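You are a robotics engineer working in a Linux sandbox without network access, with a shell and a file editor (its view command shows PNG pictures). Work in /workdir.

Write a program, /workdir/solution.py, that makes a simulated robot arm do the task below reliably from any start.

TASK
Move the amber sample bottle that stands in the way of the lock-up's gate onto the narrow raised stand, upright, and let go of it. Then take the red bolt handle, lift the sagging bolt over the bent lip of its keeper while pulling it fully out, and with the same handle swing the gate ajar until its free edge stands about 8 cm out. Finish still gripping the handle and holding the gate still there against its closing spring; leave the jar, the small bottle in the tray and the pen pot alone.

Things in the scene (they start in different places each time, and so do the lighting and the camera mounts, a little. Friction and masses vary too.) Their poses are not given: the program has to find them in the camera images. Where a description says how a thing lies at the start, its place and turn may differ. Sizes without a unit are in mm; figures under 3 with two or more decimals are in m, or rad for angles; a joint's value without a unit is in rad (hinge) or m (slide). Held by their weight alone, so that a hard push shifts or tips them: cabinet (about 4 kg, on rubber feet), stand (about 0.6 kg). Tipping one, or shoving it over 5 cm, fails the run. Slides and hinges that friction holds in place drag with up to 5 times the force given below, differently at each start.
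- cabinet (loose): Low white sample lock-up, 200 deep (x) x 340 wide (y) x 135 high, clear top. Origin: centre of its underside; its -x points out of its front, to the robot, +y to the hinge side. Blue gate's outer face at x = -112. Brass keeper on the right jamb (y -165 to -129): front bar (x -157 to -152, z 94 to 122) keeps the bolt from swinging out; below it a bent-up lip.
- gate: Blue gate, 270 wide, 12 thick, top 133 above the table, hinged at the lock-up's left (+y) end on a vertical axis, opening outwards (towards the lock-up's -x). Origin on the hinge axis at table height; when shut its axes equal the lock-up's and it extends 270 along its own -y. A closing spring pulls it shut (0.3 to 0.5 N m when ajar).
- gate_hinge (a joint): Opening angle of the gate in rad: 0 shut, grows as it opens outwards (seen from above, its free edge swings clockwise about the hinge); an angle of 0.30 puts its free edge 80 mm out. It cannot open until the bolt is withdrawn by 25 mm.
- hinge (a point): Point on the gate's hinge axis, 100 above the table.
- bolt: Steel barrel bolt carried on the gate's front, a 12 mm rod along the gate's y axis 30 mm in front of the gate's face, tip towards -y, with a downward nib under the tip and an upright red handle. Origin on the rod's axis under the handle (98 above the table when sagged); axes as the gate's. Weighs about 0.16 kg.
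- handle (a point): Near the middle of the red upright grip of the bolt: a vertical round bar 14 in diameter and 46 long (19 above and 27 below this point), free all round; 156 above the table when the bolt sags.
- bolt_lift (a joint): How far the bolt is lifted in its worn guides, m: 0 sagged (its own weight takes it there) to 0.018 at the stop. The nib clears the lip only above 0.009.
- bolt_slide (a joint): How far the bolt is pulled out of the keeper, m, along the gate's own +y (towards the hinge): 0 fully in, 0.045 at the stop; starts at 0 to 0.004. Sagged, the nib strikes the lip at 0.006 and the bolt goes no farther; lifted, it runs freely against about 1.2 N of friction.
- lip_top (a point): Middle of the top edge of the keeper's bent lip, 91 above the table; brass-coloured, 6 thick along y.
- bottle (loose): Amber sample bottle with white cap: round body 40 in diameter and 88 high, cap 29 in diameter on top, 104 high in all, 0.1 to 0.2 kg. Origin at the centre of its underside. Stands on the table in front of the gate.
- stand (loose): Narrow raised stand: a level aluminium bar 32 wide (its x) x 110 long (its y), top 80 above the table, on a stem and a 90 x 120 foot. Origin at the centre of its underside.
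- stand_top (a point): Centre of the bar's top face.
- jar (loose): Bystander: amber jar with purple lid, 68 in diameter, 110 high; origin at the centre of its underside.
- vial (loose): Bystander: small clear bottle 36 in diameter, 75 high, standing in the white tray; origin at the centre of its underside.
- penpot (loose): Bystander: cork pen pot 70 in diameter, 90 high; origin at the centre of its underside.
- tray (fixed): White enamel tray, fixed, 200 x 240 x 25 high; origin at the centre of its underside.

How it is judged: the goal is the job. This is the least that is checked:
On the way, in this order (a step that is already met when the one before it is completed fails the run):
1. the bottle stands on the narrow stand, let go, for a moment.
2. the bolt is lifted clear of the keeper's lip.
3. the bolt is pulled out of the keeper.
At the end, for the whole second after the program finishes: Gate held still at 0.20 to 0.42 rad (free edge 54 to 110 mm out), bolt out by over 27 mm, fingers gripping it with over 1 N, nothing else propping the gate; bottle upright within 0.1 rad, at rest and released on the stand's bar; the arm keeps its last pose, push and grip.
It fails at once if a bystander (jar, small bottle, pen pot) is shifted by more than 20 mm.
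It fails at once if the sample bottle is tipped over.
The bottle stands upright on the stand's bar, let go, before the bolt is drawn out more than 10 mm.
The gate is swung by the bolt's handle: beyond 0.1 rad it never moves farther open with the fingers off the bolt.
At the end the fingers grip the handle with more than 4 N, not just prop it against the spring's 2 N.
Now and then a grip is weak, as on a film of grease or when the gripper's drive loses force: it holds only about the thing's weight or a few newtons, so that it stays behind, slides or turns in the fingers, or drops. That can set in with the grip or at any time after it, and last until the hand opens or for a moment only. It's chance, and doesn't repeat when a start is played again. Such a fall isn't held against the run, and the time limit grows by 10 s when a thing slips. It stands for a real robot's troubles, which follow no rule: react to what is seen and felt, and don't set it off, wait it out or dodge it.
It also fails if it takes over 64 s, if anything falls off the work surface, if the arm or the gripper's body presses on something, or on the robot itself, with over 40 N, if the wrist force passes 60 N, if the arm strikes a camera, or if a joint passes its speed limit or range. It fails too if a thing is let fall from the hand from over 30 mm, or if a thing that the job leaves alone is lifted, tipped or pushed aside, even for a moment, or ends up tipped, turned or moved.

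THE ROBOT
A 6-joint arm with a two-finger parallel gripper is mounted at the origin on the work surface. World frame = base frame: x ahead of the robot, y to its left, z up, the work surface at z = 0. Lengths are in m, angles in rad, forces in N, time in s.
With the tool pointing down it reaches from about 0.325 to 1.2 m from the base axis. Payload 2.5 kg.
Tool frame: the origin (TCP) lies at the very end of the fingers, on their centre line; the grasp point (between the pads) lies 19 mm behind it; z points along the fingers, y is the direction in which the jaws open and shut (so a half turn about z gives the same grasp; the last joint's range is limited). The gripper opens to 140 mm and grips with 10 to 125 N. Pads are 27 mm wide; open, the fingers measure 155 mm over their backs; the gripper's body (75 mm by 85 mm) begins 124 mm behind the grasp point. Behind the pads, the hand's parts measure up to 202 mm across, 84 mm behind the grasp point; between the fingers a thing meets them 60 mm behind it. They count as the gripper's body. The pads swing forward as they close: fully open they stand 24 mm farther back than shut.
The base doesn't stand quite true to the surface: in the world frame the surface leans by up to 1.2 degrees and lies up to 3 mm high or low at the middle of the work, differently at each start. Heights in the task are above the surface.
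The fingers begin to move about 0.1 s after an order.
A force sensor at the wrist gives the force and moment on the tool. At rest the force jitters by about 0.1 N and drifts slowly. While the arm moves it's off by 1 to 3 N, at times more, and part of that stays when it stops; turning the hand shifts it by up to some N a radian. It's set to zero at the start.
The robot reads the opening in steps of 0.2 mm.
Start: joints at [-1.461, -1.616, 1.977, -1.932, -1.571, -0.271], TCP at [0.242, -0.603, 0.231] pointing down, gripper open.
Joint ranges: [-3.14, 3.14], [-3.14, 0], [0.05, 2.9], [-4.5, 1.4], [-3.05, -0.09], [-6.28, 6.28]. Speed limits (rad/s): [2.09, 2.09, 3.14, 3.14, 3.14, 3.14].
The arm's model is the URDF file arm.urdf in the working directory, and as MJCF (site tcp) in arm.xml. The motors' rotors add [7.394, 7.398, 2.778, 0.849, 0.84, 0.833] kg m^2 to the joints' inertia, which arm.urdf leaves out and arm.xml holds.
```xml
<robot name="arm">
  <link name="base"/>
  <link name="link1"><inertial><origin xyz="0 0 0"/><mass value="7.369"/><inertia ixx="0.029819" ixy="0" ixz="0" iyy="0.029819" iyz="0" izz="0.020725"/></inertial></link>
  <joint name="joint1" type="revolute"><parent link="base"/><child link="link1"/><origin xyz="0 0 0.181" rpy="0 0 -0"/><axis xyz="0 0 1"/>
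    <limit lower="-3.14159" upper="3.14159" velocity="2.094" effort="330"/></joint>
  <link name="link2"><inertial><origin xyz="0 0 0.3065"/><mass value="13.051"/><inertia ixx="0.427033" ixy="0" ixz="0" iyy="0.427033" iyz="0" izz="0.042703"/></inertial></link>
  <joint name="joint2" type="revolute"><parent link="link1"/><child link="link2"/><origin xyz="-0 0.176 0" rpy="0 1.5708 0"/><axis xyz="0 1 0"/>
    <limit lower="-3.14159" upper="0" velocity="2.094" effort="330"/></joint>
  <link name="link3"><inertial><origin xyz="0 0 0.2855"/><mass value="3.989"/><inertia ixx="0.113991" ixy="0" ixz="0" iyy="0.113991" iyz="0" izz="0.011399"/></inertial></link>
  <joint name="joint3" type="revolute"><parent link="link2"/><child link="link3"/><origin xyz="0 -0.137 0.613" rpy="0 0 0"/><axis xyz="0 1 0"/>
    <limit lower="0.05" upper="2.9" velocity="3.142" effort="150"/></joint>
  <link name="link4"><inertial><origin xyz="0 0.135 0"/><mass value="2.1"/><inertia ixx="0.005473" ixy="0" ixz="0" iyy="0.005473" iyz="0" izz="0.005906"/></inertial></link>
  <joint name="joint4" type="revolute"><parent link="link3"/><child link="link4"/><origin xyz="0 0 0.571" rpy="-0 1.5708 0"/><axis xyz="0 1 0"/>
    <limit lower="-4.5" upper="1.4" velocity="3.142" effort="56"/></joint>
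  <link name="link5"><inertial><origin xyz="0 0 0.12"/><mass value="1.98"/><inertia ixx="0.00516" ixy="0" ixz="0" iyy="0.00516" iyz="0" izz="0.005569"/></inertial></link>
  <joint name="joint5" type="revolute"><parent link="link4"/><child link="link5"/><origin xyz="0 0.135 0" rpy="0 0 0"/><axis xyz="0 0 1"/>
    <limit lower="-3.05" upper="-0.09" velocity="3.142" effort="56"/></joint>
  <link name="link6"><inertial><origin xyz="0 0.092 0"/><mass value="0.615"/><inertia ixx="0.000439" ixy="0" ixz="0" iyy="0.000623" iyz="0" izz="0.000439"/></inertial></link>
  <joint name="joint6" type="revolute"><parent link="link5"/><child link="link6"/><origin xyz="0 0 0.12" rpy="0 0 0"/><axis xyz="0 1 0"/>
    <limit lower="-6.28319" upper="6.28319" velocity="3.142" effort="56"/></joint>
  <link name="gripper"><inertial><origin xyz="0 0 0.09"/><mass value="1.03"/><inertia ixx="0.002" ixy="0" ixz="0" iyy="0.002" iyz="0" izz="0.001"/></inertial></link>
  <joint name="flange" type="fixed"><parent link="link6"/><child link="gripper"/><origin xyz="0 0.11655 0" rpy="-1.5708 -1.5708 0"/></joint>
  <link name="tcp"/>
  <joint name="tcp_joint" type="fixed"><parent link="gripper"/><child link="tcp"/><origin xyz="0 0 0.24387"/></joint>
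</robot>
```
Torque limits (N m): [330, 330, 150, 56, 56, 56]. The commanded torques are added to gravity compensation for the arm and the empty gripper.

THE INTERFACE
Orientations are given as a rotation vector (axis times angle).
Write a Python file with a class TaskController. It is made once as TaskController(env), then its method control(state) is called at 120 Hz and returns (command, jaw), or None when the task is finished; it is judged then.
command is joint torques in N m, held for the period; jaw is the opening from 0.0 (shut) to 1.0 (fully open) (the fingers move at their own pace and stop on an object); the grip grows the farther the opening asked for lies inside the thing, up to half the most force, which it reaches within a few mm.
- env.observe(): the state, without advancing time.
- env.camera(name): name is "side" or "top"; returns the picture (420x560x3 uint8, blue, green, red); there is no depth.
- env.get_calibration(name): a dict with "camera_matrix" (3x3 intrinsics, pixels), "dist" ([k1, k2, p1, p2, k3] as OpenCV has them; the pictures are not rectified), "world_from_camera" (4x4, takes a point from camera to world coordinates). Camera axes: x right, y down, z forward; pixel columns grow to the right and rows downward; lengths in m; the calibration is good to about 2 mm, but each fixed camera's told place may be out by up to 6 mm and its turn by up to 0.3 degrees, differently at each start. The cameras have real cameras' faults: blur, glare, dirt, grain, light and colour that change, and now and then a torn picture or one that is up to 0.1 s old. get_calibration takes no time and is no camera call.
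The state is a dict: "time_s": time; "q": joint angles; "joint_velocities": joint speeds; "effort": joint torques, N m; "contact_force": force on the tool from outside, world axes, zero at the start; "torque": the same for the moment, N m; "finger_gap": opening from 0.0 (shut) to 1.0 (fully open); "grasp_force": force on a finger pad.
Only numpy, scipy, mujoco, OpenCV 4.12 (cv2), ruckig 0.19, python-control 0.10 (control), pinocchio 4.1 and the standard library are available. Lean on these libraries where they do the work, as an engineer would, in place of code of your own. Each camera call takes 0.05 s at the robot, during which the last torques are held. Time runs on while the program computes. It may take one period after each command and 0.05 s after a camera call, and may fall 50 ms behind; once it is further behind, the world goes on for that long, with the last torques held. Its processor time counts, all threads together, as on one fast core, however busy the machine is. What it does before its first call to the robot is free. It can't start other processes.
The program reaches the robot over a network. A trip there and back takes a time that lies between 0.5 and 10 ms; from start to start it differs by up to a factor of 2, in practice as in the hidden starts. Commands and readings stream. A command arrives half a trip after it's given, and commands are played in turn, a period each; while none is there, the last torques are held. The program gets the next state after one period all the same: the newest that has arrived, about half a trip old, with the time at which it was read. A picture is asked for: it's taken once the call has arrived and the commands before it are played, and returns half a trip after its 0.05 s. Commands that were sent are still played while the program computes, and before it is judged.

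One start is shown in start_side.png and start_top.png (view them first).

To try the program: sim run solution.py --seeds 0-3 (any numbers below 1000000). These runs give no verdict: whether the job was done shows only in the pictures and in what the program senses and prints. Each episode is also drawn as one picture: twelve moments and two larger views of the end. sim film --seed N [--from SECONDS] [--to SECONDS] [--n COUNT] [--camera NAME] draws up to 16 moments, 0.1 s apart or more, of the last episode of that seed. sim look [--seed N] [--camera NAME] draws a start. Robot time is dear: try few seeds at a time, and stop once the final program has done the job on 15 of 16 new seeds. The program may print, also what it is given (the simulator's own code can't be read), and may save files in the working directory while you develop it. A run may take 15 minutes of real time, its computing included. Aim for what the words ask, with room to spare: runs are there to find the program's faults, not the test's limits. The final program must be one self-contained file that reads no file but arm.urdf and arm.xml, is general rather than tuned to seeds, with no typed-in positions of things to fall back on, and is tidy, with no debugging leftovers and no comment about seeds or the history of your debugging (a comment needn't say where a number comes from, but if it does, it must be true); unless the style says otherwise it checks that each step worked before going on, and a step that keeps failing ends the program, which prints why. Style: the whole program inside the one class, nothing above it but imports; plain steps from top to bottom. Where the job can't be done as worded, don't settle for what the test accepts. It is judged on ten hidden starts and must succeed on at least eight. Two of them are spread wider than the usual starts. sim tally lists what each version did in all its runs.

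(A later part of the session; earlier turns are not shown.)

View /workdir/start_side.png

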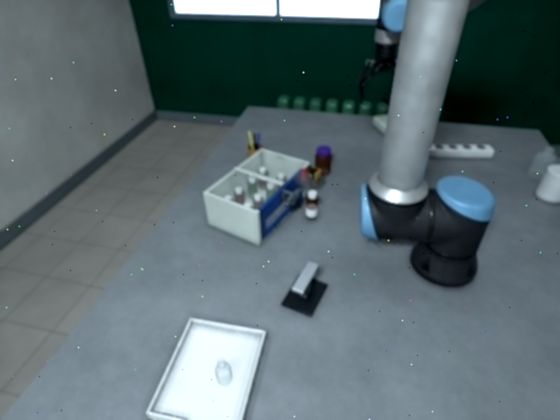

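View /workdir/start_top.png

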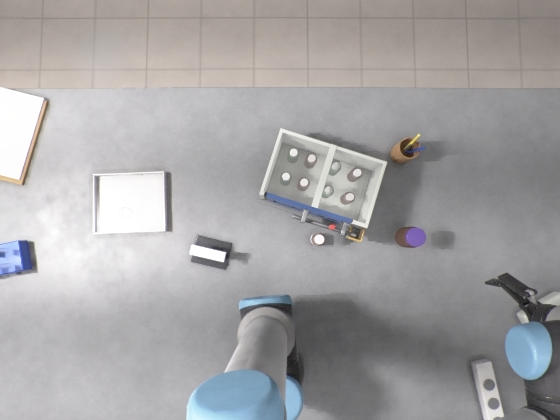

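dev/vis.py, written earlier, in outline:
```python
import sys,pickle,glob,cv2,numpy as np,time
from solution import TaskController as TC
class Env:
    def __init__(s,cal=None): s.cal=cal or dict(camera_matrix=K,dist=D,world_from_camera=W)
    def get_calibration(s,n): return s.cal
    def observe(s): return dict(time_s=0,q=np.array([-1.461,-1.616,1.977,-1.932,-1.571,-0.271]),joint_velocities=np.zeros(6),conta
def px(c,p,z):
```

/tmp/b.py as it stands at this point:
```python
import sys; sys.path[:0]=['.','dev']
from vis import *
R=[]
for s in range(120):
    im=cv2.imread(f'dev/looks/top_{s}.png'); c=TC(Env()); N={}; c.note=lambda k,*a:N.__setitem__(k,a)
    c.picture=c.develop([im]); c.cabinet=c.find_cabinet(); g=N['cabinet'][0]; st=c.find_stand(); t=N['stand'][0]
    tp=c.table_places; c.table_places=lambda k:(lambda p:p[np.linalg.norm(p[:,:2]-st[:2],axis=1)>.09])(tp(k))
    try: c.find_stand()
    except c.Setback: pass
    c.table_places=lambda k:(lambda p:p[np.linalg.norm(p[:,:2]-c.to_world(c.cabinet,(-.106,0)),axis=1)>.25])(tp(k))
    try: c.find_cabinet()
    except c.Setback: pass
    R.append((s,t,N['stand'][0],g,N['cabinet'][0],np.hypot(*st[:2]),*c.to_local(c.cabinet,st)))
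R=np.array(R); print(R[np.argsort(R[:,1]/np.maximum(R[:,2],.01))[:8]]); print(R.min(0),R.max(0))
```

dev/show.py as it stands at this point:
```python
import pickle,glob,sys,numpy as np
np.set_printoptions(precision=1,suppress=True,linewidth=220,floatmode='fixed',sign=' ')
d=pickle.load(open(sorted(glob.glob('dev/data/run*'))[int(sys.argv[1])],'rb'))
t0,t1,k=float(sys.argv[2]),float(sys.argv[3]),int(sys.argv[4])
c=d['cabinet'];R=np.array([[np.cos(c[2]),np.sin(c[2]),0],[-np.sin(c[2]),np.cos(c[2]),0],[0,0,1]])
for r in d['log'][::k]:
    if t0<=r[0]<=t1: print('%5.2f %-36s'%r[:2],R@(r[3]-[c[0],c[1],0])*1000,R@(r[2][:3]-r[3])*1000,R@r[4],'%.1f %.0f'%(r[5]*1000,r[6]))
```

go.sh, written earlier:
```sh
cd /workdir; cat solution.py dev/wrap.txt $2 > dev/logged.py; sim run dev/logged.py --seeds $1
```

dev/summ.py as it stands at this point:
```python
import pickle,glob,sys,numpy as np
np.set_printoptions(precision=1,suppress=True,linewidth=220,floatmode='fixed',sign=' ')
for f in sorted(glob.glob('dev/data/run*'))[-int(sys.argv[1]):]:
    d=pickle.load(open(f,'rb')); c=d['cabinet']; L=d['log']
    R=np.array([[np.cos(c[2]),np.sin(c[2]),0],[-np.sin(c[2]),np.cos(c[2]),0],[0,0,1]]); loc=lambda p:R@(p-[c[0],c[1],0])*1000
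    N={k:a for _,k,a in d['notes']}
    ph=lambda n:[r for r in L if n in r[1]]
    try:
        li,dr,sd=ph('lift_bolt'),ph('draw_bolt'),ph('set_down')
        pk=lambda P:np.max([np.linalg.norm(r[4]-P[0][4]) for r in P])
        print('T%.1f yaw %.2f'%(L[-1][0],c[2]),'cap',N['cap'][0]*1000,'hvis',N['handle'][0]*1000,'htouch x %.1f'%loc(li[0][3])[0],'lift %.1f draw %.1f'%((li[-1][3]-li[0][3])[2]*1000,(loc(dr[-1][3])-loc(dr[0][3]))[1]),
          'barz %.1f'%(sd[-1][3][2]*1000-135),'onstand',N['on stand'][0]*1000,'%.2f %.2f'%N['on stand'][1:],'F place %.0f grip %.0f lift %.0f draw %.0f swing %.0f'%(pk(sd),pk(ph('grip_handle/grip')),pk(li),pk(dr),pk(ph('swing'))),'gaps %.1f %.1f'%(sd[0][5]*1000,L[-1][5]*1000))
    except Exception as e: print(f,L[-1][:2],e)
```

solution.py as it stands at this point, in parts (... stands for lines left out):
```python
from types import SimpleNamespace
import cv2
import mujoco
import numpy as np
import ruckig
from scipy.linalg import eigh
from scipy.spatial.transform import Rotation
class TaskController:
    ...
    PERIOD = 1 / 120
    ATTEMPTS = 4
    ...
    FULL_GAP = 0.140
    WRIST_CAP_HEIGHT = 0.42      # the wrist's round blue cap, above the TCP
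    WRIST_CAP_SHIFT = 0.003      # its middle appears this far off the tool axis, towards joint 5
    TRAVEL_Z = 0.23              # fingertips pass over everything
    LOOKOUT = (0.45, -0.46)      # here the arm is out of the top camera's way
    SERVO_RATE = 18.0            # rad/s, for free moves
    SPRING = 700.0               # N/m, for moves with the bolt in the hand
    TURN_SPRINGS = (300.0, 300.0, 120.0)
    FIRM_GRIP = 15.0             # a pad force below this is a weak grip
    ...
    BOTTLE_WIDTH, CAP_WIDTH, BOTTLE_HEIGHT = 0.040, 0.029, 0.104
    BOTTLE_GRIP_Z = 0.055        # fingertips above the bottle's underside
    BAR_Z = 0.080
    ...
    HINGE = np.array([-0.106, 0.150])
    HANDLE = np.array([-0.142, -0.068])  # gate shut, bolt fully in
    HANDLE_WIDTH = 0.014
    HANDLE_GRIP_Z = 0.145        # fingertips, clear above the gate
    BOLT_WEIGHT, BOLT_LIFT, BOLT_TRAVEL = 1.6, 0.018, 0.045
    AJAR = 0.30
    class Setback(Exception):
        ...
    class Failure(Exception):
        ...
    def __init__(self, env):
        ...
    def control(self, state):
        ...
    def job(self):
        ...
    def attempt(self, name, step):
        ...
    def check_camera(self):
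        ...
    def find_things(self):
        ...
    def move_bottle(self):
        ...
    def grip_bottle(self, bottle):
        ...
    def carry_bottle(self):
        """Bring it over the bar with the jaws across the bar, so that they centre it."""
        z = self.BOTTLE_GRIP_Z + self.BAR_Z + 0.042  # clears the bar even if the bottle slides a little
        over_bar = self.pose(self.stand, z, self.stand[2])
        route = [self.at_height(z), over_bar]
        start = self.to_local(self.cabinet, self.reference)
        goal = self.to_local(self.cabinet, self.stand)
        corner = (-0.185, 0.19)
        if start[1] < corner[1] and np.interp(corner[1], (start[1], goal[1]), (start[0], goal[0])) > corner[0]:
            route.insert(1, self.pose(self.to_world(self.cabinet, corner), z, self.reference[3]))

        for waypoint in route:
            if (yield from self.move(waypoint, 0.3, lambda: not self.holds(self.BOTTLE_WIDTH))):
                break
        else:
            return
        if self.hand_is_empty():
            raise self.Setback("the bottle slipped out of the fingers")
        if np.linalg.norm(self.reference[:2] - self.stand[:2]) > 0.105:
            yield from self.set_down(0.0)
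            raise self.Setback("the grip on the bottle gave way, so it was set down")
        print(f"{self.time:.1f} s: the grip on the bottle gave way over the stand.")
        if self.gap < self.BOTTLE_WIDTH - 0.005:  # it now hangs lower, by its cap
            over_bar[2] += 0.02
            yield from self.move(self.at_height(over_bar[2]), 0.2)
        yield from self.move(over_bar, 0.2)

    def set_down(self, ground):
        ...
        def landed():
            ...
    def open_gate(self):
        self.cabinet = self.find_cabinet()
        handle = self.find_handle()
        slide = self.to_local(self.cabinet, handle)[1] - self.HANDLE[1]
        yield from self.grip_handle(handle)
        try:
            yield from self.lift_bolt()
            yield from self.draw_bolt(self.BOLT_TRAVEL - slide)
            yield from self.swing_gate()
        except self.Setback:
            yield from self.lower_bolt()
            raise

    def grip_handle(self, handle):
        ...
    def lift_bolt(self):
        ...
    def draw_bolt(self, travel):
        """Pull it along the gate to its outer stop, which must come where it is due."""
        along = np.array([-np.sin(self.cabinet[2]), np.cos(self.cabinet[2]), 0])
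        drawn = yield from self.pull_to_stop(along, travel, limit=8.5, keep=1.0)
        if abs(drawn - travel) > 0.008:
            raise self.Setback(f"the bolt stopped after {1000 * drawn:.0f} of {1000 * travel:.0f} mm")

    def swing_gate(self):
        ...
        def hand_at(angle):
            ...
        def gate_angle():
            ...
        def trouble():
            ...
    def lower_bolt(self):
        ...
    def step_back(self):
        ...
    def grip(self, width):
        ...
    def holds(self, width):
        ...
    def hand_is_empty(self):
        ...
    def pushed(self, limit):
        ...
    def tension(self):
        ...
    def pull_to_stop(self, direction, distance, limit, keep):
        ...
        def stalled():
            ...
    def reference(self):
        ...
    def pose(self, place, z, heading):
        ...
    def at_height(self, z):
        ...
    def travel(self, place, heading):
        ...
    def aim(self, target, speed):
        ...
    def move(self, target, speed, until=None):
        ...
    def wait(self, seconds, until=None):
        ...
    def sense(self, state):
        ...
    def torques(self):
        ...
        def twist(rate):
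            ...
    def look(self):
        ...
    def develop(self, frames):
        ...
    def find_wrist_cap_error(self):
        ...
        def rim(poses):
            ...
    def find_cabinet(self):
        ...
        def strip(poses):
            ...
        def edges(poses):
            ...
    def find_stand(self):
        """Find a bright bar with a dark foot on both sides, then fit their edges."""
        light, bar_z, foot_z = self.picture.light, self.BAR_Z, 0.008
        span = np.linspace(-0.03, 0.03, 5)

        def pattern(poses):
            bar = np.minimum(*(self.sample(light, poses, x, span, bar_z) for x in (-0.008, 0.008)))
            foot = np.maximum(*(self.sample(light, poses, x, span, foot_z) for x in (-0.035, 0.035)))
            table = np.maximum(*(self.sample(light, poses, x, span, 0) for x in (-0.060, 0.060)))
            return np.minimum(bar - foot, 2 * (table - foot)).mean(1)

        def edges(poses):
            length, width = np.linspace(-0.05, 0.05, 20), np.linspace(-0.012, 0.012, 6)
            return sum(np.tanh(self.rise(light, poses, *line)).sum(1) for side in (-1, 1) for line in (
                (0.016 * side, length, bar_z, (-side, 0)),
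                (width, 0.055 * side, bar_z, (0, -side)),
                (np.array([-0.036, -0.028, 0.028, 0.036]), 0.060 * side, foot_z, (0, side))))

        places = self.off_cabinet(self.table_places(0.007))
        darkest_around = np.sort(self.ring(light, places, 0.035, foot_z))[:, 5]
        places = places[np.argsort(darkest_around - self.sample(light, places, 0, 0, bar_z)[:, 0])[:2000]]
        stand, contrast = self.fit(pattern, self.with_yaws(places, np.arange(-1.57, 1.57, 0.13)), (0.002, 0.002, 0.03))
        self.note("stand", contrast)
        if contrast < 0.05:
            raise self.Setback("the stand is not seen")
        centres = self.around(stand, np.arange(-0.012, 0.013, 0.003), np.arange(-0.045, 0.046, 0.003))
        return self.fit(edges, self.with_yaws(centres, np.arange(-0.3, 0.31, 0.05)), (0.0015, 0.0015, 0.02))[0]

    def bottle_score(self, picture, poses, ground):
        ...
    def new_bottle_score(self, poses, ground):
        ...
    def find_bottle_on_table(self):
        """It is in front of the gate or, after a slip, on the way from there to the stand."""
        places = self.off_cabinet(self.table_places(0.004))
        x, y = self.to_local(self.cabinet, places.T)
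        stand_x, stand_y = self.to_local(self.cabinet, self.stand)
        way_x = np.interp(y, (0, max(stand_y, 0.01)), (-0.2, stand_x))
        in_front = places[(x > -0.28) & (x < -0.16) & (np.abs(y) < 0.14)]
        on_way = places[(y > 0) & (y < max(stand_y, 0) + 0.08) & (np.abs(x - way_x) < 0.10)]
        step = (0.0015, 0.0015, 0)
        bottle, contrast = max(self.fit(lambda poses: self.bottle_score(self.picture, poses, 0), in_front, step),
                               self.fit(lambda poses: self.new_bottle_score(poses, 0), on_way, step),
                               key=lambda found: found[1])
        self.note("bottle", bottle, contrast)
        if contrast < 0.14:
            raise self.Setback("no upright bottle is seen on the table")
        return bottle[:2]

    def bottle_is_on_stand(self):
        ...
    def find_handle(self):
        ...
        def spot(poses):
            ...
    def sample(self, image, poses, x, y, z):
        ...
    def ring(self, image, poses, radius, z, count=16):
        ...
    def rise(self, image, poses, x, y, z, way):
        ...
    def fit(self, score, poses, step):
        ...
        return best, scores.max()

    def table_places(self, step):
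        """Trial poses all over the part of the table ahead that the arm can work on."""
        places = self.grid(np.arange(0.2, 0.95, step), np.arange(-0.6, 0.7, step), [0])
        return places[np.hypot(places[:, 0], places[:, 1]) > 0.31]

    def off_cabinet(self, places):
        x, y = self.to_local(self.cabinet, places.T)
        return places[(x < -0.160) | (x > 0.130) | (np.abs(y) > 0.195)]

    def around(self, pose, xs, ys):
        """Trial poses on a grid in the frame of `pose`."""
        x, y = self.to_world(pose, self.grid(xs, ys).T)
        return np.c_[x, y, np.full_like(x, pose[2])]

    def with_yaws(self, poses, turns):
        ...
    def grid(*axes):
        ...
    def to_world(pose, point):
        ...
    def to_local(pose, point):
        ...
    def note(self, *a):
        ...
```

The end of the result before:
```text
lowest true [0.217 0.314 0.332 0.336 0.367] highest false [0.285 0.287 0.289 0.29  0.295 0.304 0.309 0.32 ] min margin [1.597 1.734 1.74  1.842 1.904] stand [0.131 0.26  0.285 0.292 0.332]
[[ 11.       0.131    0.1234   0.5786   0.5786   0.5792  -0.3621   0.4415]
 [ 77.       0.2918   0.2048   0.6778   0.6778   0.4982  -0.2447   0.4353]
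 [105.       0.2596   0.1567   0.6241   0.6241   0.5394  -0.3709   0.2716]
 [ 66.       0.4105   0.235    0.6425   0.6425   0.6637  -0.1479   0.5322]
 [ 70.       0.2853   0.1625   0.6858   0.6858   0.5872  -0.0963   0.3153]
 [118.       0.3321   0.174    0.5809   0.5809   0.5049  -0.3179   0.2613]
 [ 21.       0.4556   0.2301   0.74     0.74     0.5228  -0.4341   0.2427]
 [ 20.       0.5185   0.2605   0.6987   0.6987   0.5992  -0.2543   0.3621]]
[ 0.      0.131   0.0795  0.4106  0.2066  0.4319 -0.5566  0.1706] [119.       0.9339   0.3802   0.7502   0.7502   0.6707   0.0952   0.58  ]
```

```bash
cd /workdir; cat > /tmp/b.py <<'E'
import sys; sys.path[:0]=['.','dev']
from vis import *
R=[];T=[]
for s in range(120):
    im=cv2.imread(f'dev/looks/top_{s}.png'); c=TC(Env()); N={}; c.note=lambda k,*a:N.__setitem__(k,a)
    c.picture=c.develop([im]); c.cabinet=c.find_cabinet(); st=c.find_stand(); t=N['stand'][0]
    tp=c.table_places; c.table_places=lambda k:(lambda p:p[np.linalg.norm(p[:,:2]-st[:2],axis=1)>.09])(tp(k))
    try: f=c.find_stand()
    except c.Setback: f=st
    R.append((s,t,N['stand'][0],*st,*f)); T.append(np.vstack([crop(c,im,p,.08,.22,.22,.001) for p in (st,f)]))
R=np.array(R); o=np.argsort(R[:,1]/np.maximum(R[:,2],.01))[:8]; print(R[o]); print(R.min(0),R.max(0)); cv2.imwrite('/tmp/b.png',np.hstack([T[i] for i in o]))
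E
python /tmp/b.py
```

View /tmp/b.png

```text
[[ 11.       0.131    0.1234   0.4335   0.3841  -0.0034   0.4937  -0.148   -0.2316]
 [ 77.       0.2918   0.2048   0.3529   0.3517   0.1128   0.6124   0.1667   1.9608]
 [105.       0.2596   0.1567   0.3767   0.3861   0.2514   0.5156  -0.0214  -0.2024]
 [ 66.       0.4105   0.235    0.5211   0.411    0.0186   0.5158  -0.1628   0.6152]
 [ 70.       0.2853   0.1625   0.438    0.3912  -0.1718   0.613    0.3933   0.4282]
 [118.       0.3321   0.174    0.3715   0.3419   0.3762   0.502    0.423   -0.0554]
 [ 21.       0.4556   0.2301   0.33     0.4054   0.2162   0.484    0.3989   0.5492]
 [ 20.       0.5185   0.2605   0.473    0.3678  -0.2602   0.715    0.2436  -0.5796]]
[ 0.      0.131   0.0795  0.2823  0.172  -0.6046  0.3624 -0.5432 -1.4866] [119.       0.9339   0.3802   0.556    0.4905   0.576    0.8796   0.4792   1.9608]
```

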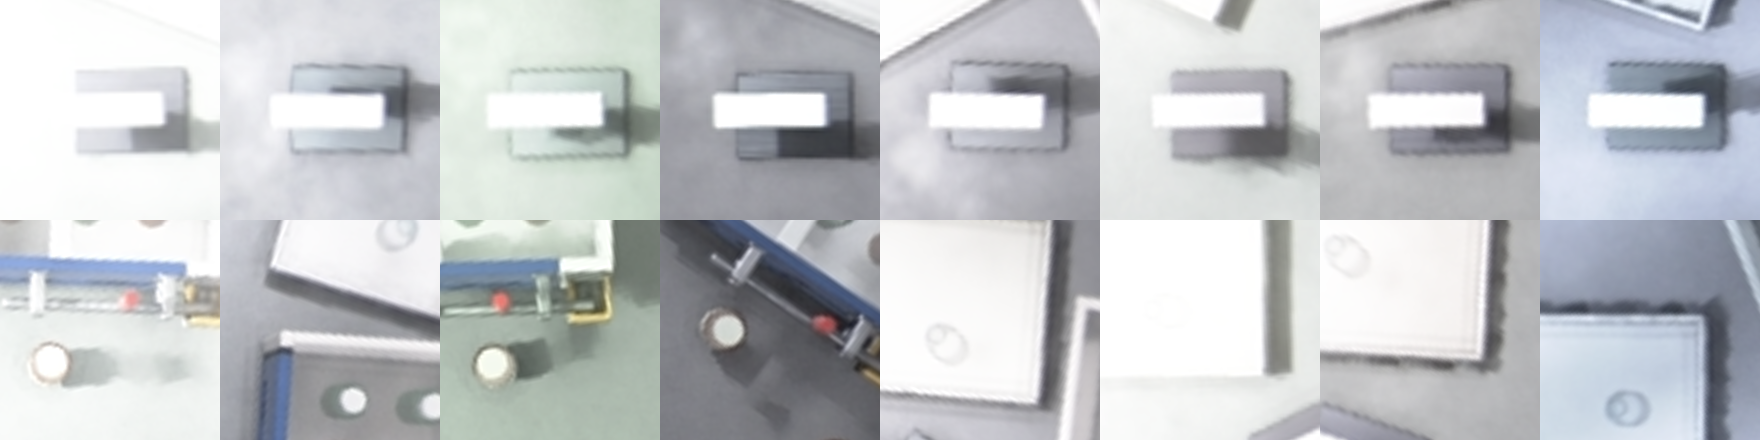

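```bash
cd /workdir; cat > /tmp/edit.py <<'E'
s=open('solution.py').read()
def rep(a,b):
    global s
    assert s.count(a)==1,a
    s=s.replace(a,b)
rep('''        """Find a bright bar with a dark foot on both sides, then fit their edges."""''','''        """Find a bar that is brighter than the foot on both its sides, then fit their edges."""''')
rep("span = np.linspace(-0.03, 0.03, 5)","span = np.linspace(-0.033, 0.033, 7)")
rep('''            bar = np.minimum(*(self.sample(light, poses, x, span, bar_z) for x in (-0.008, 0.008)))
            foot = np.maximum(*(self.sample(light, poses, x, span, foot_z) for x in (-0.035, 0.035)))
            table = np.maximum(*(self.sample(light, poses, x, span, 0) for x in (-0.060, 0.060)))
            return np.minimum(bar - foot, 2 * (table - foot)).mean(1)
''','''            bar = np.min([self.sample(light, poses, x, span, bar_z) for x in (-0.009, 0, 0.009)], 0)
            foot = np.max([self.sample(light, poses, x, span, bar_z) for x in (-0.030, -0.022, 0.022, 0.030)], 0)
            return np.sort(bar - foot)[:, :5].mean(1)
''')
rep('''        places = self.off_cabinet(self.table_places(0.007))
        darkest_around = np.sort(self.ring(light, places, 0.035, foot_z))[:, 5]
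        places = places[np.argsort(darkest_around - self.sample(light, places, 0, 0, bar_z)[:, 0])[:2000]]
''','''        places = self.table_places(0.006)
        x, y = self.to_local(self.cabinet, places.T)
        places = places[(np.abs(x + 0.02) > 0.17) | (np.abs(y) > 0.21)]  # not on the lock-up
        surround = np.sort(self.ring(light, places, 0.028, bar_z))[:, 7]
        middle = self.ring(light, places, 0.008, bar_z, 6).min(1)
        places = places[np.argsort(surround - middle)[:1500]]
''')
rep('''        places = self.off_cabinet(self.table_places(0.004))
        x, y = self.to_local(self.cabinet, places.T)
        stand_x, stand_y = self.to_local(self.cabinet, self.stand)
        way_x = np.interp(y, (0, max(stand_y, 0.01)), (-0.2, stand_x))
        in_front = places[(x > -0.28) & (x < -0.16) & (np.abs(y) < 0.14)]
        on_way = places[(y > 0) & (y < max(stand_y, 0) + 0.08) & (np.abs(x - way_x) < 0.10)]
        step = (0.0015, 0.0015, 0)
''','''        in_front = self.around(self.cabinet, np.arange(-0.28, -0.16, 0.004), np.arange(-0.14, 0.14, 0.004))
        ends = np.array([(-0.2, 0), self.to_local(self.cabinet, self.stand)])
        on_way = self.around(self.cabinet, *(np.arange(min(v) - 0.08, max(v) + 0.08, 0.004) for v in ends.T))
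        step = (0.0015, 0.0015, 0)
''')
rep('''    def off_cabinet(self, places):
        x, y = self.to_local(self.cabinet, places.T)
        return places[(x < -0.160) | (x > 0.130) | (np.abs(y) > 0.195)]

''','')
rep("corner = (-0.185, 0.19)","corner = (-0.180, 0.21)  # the way must pass outside the lock-up's hinge corner")
open('solution.py','w').write(s)
E
python /tmp/edit.py; python /tmp/b.py; cat > dev/stress.py <<'E'
import sys; sys.path[:0]=['.','dev']
from vis import *
rng=np.random.default_rng(0)
def run(im):
    c=TC(Env()); c.note=lambda *a:0; c.first_picture=c.picture=c.develop([im]); c.cabinet=c.find_cabinet(); c.stand=c.find_stand(); return c,c.find_bottle_on_table(),c.find_handle()
Y,X=np.mgrid[:420,:560]; E={}
for s in range(120):
    im=cv2.imread(f'dev/looks/top_{s}.png'); c,b,h=run(im)
    def smudge(p,z):
        u=px(c,p,z)+rng.normal(0,4,2); a=.7*np.exp(-((X-u[0])**2+(Y-u[1])**2)/2/12**2)[...,None]; return im*(1-a)+a*np.median(im.reshape(-1,3),0)*.9
    for k,v in dict(bright=im*(225/np.median(im)),dark=im*.4+rng.normal(0,3,im.shape),blur=cv2.GaussianBlur(im,(0,0),1.0),sb=smudge(b,.1),sh=smudge(h,.17),ss=smudge(c.stand,.08)).items():
        try:
            d,b2,h2=run(v.clip(0,255).astype('u1')); e=[*np.abs(c.to_local(c.stand,d.stand))*1000,np.linalg.norm(b-b2)*1000,np.linalg.norm(h-h2)*1000,np.linalg.norm(c.cabinet[:2]-d.cabinet[:2])*1000,abs(c.cabinet[2]-d.cabinet[2])*57.3]
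            if max(e)>6: print(s,k,np.round(e,1))
            else: E.setdefault(k,[]).append(e)
        except c.Setback as x: print(s,k,x)
for k in E: print(k,len(E[k]),np.max(E[k],0).round(1))
E
python dev/stress.py
```

```text
[[ 74.       0.4818   0.213    0.4273   0.3126   0.5414   0.9172  -0.4459   0.001 ]
 [114.       0.5383   0.1615   0.3456   0.3132  -0.5904   0.5484  -0.5877  -1.6582]
 [ 11.       0.0897   0.0263   0.4335   0.3841  -0.002    0.4335   0.3841  -0.002 ]
 [ 18.       0.5231   0.153    0.3516   0.3227   0.2472   0.9421  -0.615    0.0002]
 [ 66.       0.4354   0.1008   0.5212   0.4113   0.0246   0.5194  -0.157    0.7836]
 [ 87.       0.635    0.1436   0.3293   0.3184  -0.5796   0.6164  -0.4235  -1.0316]
 [ 93.       0.7519   0.1469   0.3774   0.3322   0.5774   0.923   -0.3743  -0.03  ]
 [ 84.       0.7268   0.1358   0.4265   0.3011  -0.1352   0.5344   0.0458   1.0974]]
[ 0.      0.0897  0.0113  0.2821  0.172  -0.601   0.2922 -0.615  -1.8036] [119.       0.9132   0.213    0.5561   0.4905   0.5774   0.946    0.5386   1.5686]
3 sb [ 0.   0.  61.9  0.   0.   0. ]
11 blur no upright bottle is seen on the table
11 sb no upright bottle is seen on the table
11 ss the stand is not seen
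20 bright [ 0.7  0.8 35.6  1.3  0.4  0.1]
21 bright the stand is not seen
22 bright [ 3.5  1.7  0.4  3.1 11.8  0.9]
29 bright [0.3 1.8 0.5 1.3 6.1 0. ]
33 bright [1.1 2.8 0.1 0.9 9.6 0.7]
39 bright no upright bottle is seen on the table
40 bright [555.6 699.7   0.5   1.3   2.7   0.1]
43 bright [1.4 2.8 0.4 1.1 6.9 0.3]
44 sb [ 0.   0.  79.7  0.2  0.   0. ]
45 sb no upright bottle is seen on the table
47 bright [0.3 2.3 0.7 0.4 7.9 0.7]
48 bright [0.2 1.5 0.8 1.9 6.9 0.6]
50 bright [0.2 1.9 0.7 0.5 8.5 0.4]
53 bright the stand is not seen
54 sb [ 0.   0.  69.3  0.1  0.   0. ]
56 sb no upright bottle is seen on the table
59 bright [ 1.6  1.7 44.8  1.5  7.8  0.4]
62 bright [ 1.5  1.7 82.7  1.4  0.4  0.2]
63 bright [3.8 2.1 3.4 1.6 9.  1.2]
65 bright [3.5 1.6 0.5 2.  9.3 0.4]
66 bright [ 16.4 567.    1.4   0.8   6.8   0.3]
70 bright the stand is not seen
72 bright no upright bottle is seen on the table
73 sb [ 0.   0.  38.2  0.   0.   0. ]
74 bright [  68.8 1061.6    1.     2.6    3.2    1. ]
76 bright [0.1 1.9 0.  0.2 7.  0.6]
77 bright the stand is not seen
77 ss the stand is not seen
78 bright [0.1 0.7 0.2 1.4 6.2 0.5]
79 bright [0.2 1.8 0.3 0.4 6.4 1.2]
85 bright the stand is not seen
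89 bright [0.6 0.8 0.3 0.  6.7 0.3]
97 bright [ 0.1  1.5 87.4  2.8  4.9  0.4]
99 bright [ 2.6 19.2 57.6  0.2  1.7  0. ]
101 bright [0.  1.1 0.4 0.4 8.2 0.4]
104 bright [1.2 1.2 0.8 0.6 6.2 0.7]
105 bright the stand is not seen
105 sb [ 0.   0.  43.5  0.9  0.1  0.1]
105 ss the stand is not seen
108 bright [0.8 2.5 0.3 3.1 6.7 0.4]
112 sb [ 0.   0.  55.2  0.2  0.1  0.1]
114 bright [0.1 1.  0.1 0.8 7.7 0.1]
114 dark [0.1 0.4 0.6 0.8 6.2 0.1]
115 bright [0.1 2.5 0.6 1.4 8.5 0.1]
119 sh [0.1 0.1 0.4 1.1 7.6 0.6]
bright 86 [1.9 3.8 3.  3.8 5.3 0.9]
dark 119 [0.4 1.1 3.2 2.9 2.5 1. ]
blur 119 [0.7 1.6 1.3 1.3 2.4 0.5]
sb 111 [0.4 0.6 1.6 1.5 0.5 0.2]
sh 119 [0.2 0.4 1.6 4.6 4.6 0.8]
ss 117 [0.9 1.4 0.5 0.5 0.4 0.1]
```

```bash
cd /workdir; cat > /tmp/edit.py <<'E'
s=open('solution.py').read()
def rep(a,b):
    global s
    assert s.count(a)==1,a
    s=s.replace(a,b)
rep("np.arange(-0.28, -0.16, 0.004)","np.arange(-0.28, -0.175, 0.004)")
rep("if contrast < 0.14:","if contrast < 0.08:")
rep("if contrast < 0.05:","if contrast < 0.03:")
rep("[:1500]","[:3000]")
rep("np.arange(0.2, 0.95, step)","np.arange(0.2, 0.85, step)")
rep("if abs(drawn - travel) > 0.008:","if abs(drawn - travel) > 0.012 or drawn > self.BOLT_TRAVEL + 0.006:")
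rep("slide = self.to_local(self.cabinet, handle)[1] - self.HANDLE[1]","slide = np.clip(self.to_local(self.cabinet, handle)[1] - self.HANDLE[1], 0, self.BOLT_TRAVEL)")
open('solution.py','w').write(s)
E
python /tmp/edit.py; python dev/vis.py 0 120 | tail -7;  python dev/stress.py | grep -v bright
cat > dev/injA.txt <<'E'

_Logged = TaskController
class TaskController(_Logged):
    # really loosens the jaws while hiding it from the pad reading, like grease
    done=set(); on=None
    def control(s,st):
        if s.on: st=dict(st,grasp_force=60.0 if st['finger_gap']*.14>s.on[1]-.004 else st['grasp_force'])
        r=super().control(st)
        if r is None: return r
        ph=s.log[-1][1]
        if 'carry' in ph and 'A' not in s.done: s.done.add('A'); s.on=('A',.041); print(s.time,'inject: bottle stays behind')
        if 'draw' in ph and 'C' not in s.done and s.to_local(s.cabinet,s.tcp)[1]>-.056: s.done.add('C'); s.on=('C',.0145); s.y0=s.tcp.copy(); print(s.time,'inject: handle slides out')
        if s.on:
            if s.opening>0 or (s.on[0]=='A' and s.tcp[2]>.106) or (s.on[0]=='C' and np.linalg.norm(s.tcp-s.y0)>.021): s.on=None
            else: r=(r[0],s.on[1]/.14)
        return r
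E
cat > dev/injB.txt <<'E'

_Logged = TaskController
class TaskController(_Logged):
    # reports a weak pad force until the hand opens
    done=set(); on=False
    def control(s,st):
        if s.on: st=dict(st,grasp_force=3.0)
        r=super().control(st)
        ph=s.log[-1][1]
        if 'carry' in ph and 'B' not in s.done and np.linalg.norm(s.tcp[:2]-s.stand[:2])<.19: s.done.add('B'); s.on=True; print(s.time,'inject: weak in carry')
        if 'swing_gate/wait' in ph and 'D' not in s.done: s.done.add('D'); s.on=True; print(s.time,'inject: weak when ajar')
        if s.opening>0: s.on=False
        return r
E
sed -i "s/'%.2f %.2f'%N\['on stand'\]\[1:\]/'%.2f'%N['on stand'][1]/" dev/summ.py
sh dev/go.sh 1 dev/injA.txt; sh dev/go.sh 70 dev/injB.txt; python dev/summ.py 2
```

```text
min [ 0.     0.59  -0.251 -0.668  0.411  0.282  0.172 -0.601  0.09  -0.205 -0.071  0.216 -0.15  -0.072  0.269  0.021  0.125]
med [59.5    0.671 -0.039 -0.007  0.676  0.405  0.339 -0.001  0.636 -0.194 -0.031  0.62  -0.142 -0.067  0.443  0.102  0.143]
max [119.      0.771   0.185   0.652   0.75    0.556   0.49    0.577   0.913  -0.185   0.01    0.868  -0.139  -0.06    0.531   0.377   0.161]
sd [34.64   0.04   0.094  0.319  0.055  0.059  0.069  0.332  0.149  0.005  0.025  0.121  0.002  0.002  0.045  0.04   0.007]
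argmin [  0  67  92  10  39 117  56  98  11 115  49  11  33  43  11  56  89]
argmax [119  46  63 116 114  32  63  93  34  18  21  12  31 119  74  54  11]
lowest true [0.216 0.316 0.33  0.333 0.367] highest false [0.15  0.152 0.164 0.166 0.176 0.176 0.205 0.377] min margin [1.34  2.727 2.972 3.044 3.162] stand [0.09  0.126 0.208 0.255 0.301]
11 ss the stand is not seen
114 dark [0.1 0.4 0.6 0.8 6.2 0.1]
119 sh [0.1 0.1 0.4 1.1 7.6 0.6]
dark 119 [0.4 1.1 3.2 2.9 2.5 1. ]
blur 120 [0.7 1.6 1.3 1.3 2.4 0.5]
sb 120 [0.4 0.6 1.6 1.5 0.5 0.2]
sh 119 [0.2 0.4 1.6 4.6 4.6 0.8]
ss 119 [0.9 1.4 0.5 0.7 0.4 0.1]
seed 1: ran (41.4 s, 0.18 s of it while the program computed)
  peaks (forces smoothed over 0.04 s; joint_speed as a share of its limit): {'wrist_N': 12.29, 'joint_speed': 0.59}
  printed:
    2.8 cap [-0.0055  0.0053] 0.3296
    2.8 on stand [-0.0144  0.0414] 0.0
    6.3917 inject: bottle stays behind
    7.1 s, moving the bottle: the bottle slipped out of the fingers.
    9.9 on stand [-0.0002 -0.0105] 0.0078
    21.0 on stand [ 0.0042 -0.004 ] 0.4258
    21.0 handle [-0.1405 -0.0671] 0.4447
    26.8583 inject: handle slides out
    27.8 s, opening the gate: the handle slipped in the fingers.
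    30.5 handle [-0.1406 -0.0523] 0.4259
    The gate stands at 0.30 rad; the pads press with 62 N.
    Done: the bottle is on the stand and the gate is held ajar.
seed 1 drawn, picture: /workdir/pics/film_10_1.png
1 run
seed 70: ran (60.83 s, 0.21 s of it while the program computed)
  peaks (forces smoothed over 0.04 s; joint_speed as a share of its limit): {'wrist_N': 12.31, 'joint_speed': 0.57}
  printed:
    2.7 cap [-0.0005  0.0039] 0.4953
    2.7 on stand [-0.0042  0.0094] 0.0
    9.6 s, moving the bottle: the grip on the bottle gave way, so it was set down.
    12.7 on stand [0.0057 0.009 ] 0.0189
    17.6917 inject: weak in carry
    20.7 s, moving the bottle: the grip on the bottle gave way, so it was set down.
    24.4 on stand [0.0069 0.0091] 0.0285
    35.9 on stand [-0.0012 -0.0003] 0.3905
    35.9 handle [-0.143  -0.0676] 0.4369
    45.3583 inject: weak when ajar
    47.0 s, opening the gate: the grip on the handle gave way at 0.28 rad.
    49.8 handle [-0.1427 -0.0248] 0.4257
    The gate stands at 0.30 rad; the pads press with 62 N.
    Done: the bottle is on the stand and the gate is held ajar.
seed 70 drawn, picture: /workdir/pics/film_11_70.png
1 run
T40.0 yaw 0.26 cap [-5.5  5.3] hvis [-140.6  -52.3] htouch x -145.2 lift 8.0 draw 42.0 barz 1.8 onstand [ 4.2 -4.0] 0.43 F place 14 grip 9 lift 18 draw 10 swing 5 gaps 37.4 11.2
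T59.4 yaw 0.30 cap [-0.5  3.9] hvis [-142.7  -24.8] htouch x -142.6 lift 17.4 draw 39.6 barz 3.3 onstand [-1.2 -0.3] 0.39 F place 20 grip 3 lift 13 draw 11 swing 4 gaps 36.3 10.5
```

```bash
cd /workdir; python dev/show.py -1 5.8 10.2 8 | cut -c1-140; sim film --seed 70 --from 6.4 --to 21.4 --n 16
```

```text
 5.84 grip_bottle/grip                     [-188.6  -33.4   55.0] [ 0.0 -0.0  0.0] [-1.9 -0.3 -0.2] 50.2 0
 5.91 grip_bottle/grip                     [-188.6  -33.4   55.0] [-0.0  0.0  0.0] [-2.0 -0.3 -0.3] 46.8 0
 5.97 grip_bottle/grip                     [-188.6  -33.4   55.0] [ 0.0  0.0 -0.0] [-1.9 -0.4 -0.3] 43.4 0
 6.04 grip_bottle/grip                     [-188.5  -33.4   55.0] [-0.0  0.1 -0.0] [-2.0 -1.1  0.1] 40.0 0
 6.11 grip_bottle/grip/wait                [-188.2  -33.6   55.4] [-0.4  0.2 -0.4] [-2.3 -0.1  3.2] 37.9 39
 6.17 grip_bottle/grip/wait                [-188.1  -33.7   55.5] [-0.5  0.3 -0.5] [-2.1 -0.3  1.5] 37.0 61
 6.24 grip_bottle/grip/wait                [-188.1  -33.7   55.5] [-0.5  0.3 -0.5] [-2.2 -0.1  3.1] 37.0 61
 6.31 grip_bottle/grip/wait                [-188.1  -33.7   55.5] [-0.5  0.3 -0.5] [-2.3 -0.2  3.4] 37.0 61
 6.38 grip_bottle/grip/wait                [-188.1  -33.7   55.5] [-0.5  0.3 -0.5] [-2.3 -0.3  2.7] 37.0 61
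 6.44 carry_bottle/move                    [-188.2  -33.6   55.6] [-0.4  0.2 -0.3] [-1.8 -0.6 -2.6] 37.0 61
 6.51 carry_bottle/move                    [-188.6  -33.3   58.1] [ 0.1 -0.1  0.6] [-2.3 -0.8 -4.5] 37.0 61
 6.58 carry_bottle/move                    [-188.9  -33.1   65.8] [ 0.3 -0.3  1.6] [-1.5 -0.4 -3.9] 37.0 61
 6.64 carry_bottle/move                    [-188.9  -33.1   78.9] [ 0.3 -0.3  2.5] [-1.8 -0.2 -2.8] 37.0 61
 6.71 carry_bottle/move                    [-188.8  -33.2   97.0] [ 0.3 -0.2  3.0] [-2.4  0.0 -1.6] 39.3 12
 6.78 carry_bottle/move                    [-188.7  -33.2  116.7] [ 0.2 -0.2  3.0] [-3.1  1.0 -1.0] 36.3 68
 6.84 carry_bottle/move                    [-188.7  -33.3  133.8] [ 0.1 -0.1  2.5] [-2.4 -0.1  0.5] 36.3 68
 6.91 carry_bottle/move                    [-188.7  -33.3  145.9] [ 0.1 -0.1  1.7] [-2.5 -0.2  0.9] 36.3 68
 6.97 carry_bottle/move                    [-188.7  -33.2  152.6] [ 0.1 -0.2  1.0] [-1.7  0.1  0.7] 36.3 68
 7.04 carry_bottle/move                    [-188.8  -33.2  154.5] [ 0.2 -0.2  0.4] [-1.7 -0.1 -0.9] 36.3 68
 7.11 carry_bottle/set_down/move           [-188.9  -33.1  154.4] [ 0.3 -0.2  0.3] [-1.7 -0.2 -0.9] 36.3 68
 7.17 carry_bottle/set_down/move           [-188.9  -33.1  151.9] [ 0.3 -0.3 -0.2] [-2.3 -0.0  0.4] 36.3 68
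 7.24 carry_bottle/set_down/move           [-188.9  -33.1  145.0] [ 0.3 -0.3 -0.7] [-2.1 -0.5  0.3] 36.3 68
 7.31 carry_bottle/set_down/move           [-189.0  -33.0  135.2] [ 0.4 -0.4 -0.9] [-2.1  0.1 -1.1] 36.3 68
 7.38 carry_bottle/set_down/move           [-189.1  -33.0  126.1] [ 0.5 -0.4 -0.6] [-1.7  0.0 -3.6] 36.3 68
 7.44 carry_bottle/set_down/move           [-189.1  -33.0  120.9] [ 0.5 -0.4 -0.0] [-1.9  0.1 -3.4] 36.3 68
 7.51 carry_bottle/set_down/move           [-189.0  -33.0  119.6] [ 0.4 -0.4  0.4] [-1.9 -0.2 -2.1] 36.3 68
 7.58 carry_bottle/set_down/move           [-188.9  -33.1  119.4] [ 0.3 -0.3  0.4] [-2.0 -0.2 -1.5] 36.3 68
 7.64 carry_bottle/set_down/move           [-188.9  -33.1  118.1] [ 0.3 -0.3  0.2] [-1.9 -0.3 -1.0] 36.3 68
 7.71 carry_bottle/set_down/move           [-189.0  -33.1  115.3] [ 0.4 -0.3  0.0] [-2.1  0.0 -1.6] 36.3 68
 7.78 carry_bottle/set_down/move           [-189.0  -33.1  112.0] [ 0.4 -0.3 -0.1] [-1.8 -0.2 -1.6] 36.3 68
 7.84 carry_bottle/set_down/move           [-189.0  -33.1  108.7] [ 0.4 -0.3 -0.1] [-1.6  0.1 -1.1] 36.3 68
 7.91 carry_bottle/set_down/move           [-189.0  -33.1  105.3] [ 0.4 -0.3 -0.1] [-2.2 -0.1 -1.4] 36.3 68
 7.97 carry_bottle/set_down/move           [-189.0  -33.1  102.0] [ 0.4 -0.3 -0.1] [-1.8 -0.7 -1.5] 36.3 68
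 8.04 carry_bottle/set_down/move           [-189.0  -33.1   98.7] [ 0.4 -0.3 -0.1] [-1.6  0.1 -1.9] 36.3 68
 8.11 carry_bottle/set_down/move           [-189.0  -33.1   95.3] [ 0.4 -0.3 -0.1] [-1.9 -0.6 -1.9] 36.3 68
 8.18 carry_bottle/set_down/move           [-189.0  -33.1   92.0] [ 0.4 -0.3 -0.1] [-1.9 -0.6 -2.2] 36.3 68
 8.24 carry_bottle/set_down/move           [-189.0  -33.1   88.7] [ 0.4 -0.3 -0.0] [-1.9 -0.5 -1.8] 36.3 68
 8.31 carry_bottle/set_down/move           [-189.0  -33.1   85.3] [ 0.4 -0.3 -0.1] [-2.3 -0.0 -1.7] 36.3 68
 8.38 carry_bottle/set_down/move           [-189.0  -33.0   82.0] [ 0.4 -0.3 -0.0] [-2.1 -0.3 -1.9] 36.3 68
 8.44 carry_bottle/set_down/move           [-189.0  -33.1   78.7] [ 0.4 -0.3 -0.0] [-2.2 -0.5 -1.5] 36.3 68
 8.51 carry_bottle/set_down/move           [-189.0  -33.0   75.3] [ 0.4 -0.3 -0.1] [-1.9 -0.2 -1.6] 36.3 68
 8.57 carry_bottle/set_down/move           [-189.0  -33.1   72.0] [ 0.4 -0.3 -0.1] [-1.9 -0.2 -1.4] 36.3 68
 8.64 carry_bottle/set_down/move           [-189.0  -33.1   68.9] [ 0.4 -0.3 -0.0] [-2.4 -0.4 -2.5] 36.3 68
 8.71 carry_bottle/set_down/move           [-189.0  -33.0   67.0] [ 0.4 -0.3  0.2] [-2.0 -0.3 -2.5] 36.3 68
 8.78 carry_bottle/set_down/move           [-189.0  -33.1   66.6] [ 0.4 -0.3  0.4] [-1.9 -0.5 -1.7] 36.3 68
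 8.84 carry_bottle/set_down/move           [-188.9  -33.1   66.4] [ 0.4 -0.3  0.3] [-1.8 -0.5 -1.1] 36.3 68
 8.91 carry_bottle/set_down/move           [-188.9  -33.1   65.5] [ 0.4 -0.3  0.2] [-2.0 -0.5 -1.5] 36.3 68
 8.97 carry_bottle/set_down/move           [-189.0  -33.0   64.3] [ 0.4 -0.4  0.3] [-2.0 -0.5 -1.4] 36.3 68
 9.04 carry_bottle/set_down/move           [-189.0  -33.0   63.1] [ 0.4 -0.4  0.2] [-1.6 -0.3 -1.5] 36.3 68
 9.11 carry_bottle/set_down/move           [-189.0  -33.0   61.9] [ 0.4 -0.4  0.2] [-1.9 -0.2 -1.6] 36.3 68
 9.18 carry_bottle/set_down/move           [-188.9  -33.1   60.7] [ 0.4 -0.3  0.2] [-1.9 -0.0 -1.6] 36.3 68
 9.24 carry_bottle/set_down/move           [-188.6  -33.3   59.9] [ 0.0 -0.1 -0.2] [-3.7  1.2 13.3] 36.5 69
 9.31 carry_bottle/set_down/move           [-187.8  -33.9   60.0] [-0.8  0.5 -1.0] [-2.7 -0.2  4.4] 36.3 68
 9.38 carry_bottle/set_down/move           [-187.7  -34.0   60.0] [-0.9  0.6 -1.0] [-2.9  0.3  5.5] 36.3 68
 9.44 carry_bottle/set_down/move           [-188.0  -33.8   60.1] [-0.6  0.4 -0.6] [-2.0 -0.5 -1.7] 36.3 68
 9.51 carry_bottle/set_down/move           [-188.5  -33.4   60.0] [-0.1  0.0 -0.0] [-2.2 -0.4  1.1] 36.3 68
 9.57 wait                                 [-188.5  -33.4   60.0] [-0.1  0.0 -0.0] [-2.1 -0.4 -0.2] 36.3 68
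 9.64 wait                                 [-188.5  -33.4   60.0] [-0.1  0.0 -0.0] [-2.0 -0.5 -0.0] 36.3 68
 9.71 wait                                 [-188.6  -33.4   60.0] [ 0.0 -0.0  0.0] [-2.2 -0.4 -0.2] 48.4 0
 9.78 wait                                 [-188.6  -33.4   60.0] [ 0.0 -0.0  0.0] [-2.0 -0.4 -0.1] 65.0 0
 9.84 move                                 [-188.6  -33.4   60.0] [ 0.0 -0.0  0.0] [-1.8 -0.3 -0.4] 79.2 0
 9.91 move                                 [-188.6  -33.4   61.4] [ 0.0 -0.0  0.4] [-1.6 -0.5 -2.4] 79.9 0
 9.97 move                                 [-188.6  -33.4   67.5] [ 0.0  0.0  1.0] [-0.9 -0.2 -2.3] 79.9 0
10.04 move                                 [-188.5  -33.4   78.7] [-0.1  0.0  1.8] [-1.2  0.1 -2.5] 79.9 0
10.11 move                                 [-188.5  -33.5   95.2] [-0.1  0.1  2.5] [-1.1 -0.0 -1.8] 79.9 0
10.18 move                                 [-188.4  -33.5  114.8] [-0.2  0.2  2.7] [-1.9 -1.2  0.7] 79.9 0
picture: /workdir/pics/part_0_70.png
```

View /workdir/pics/part_0_70.png

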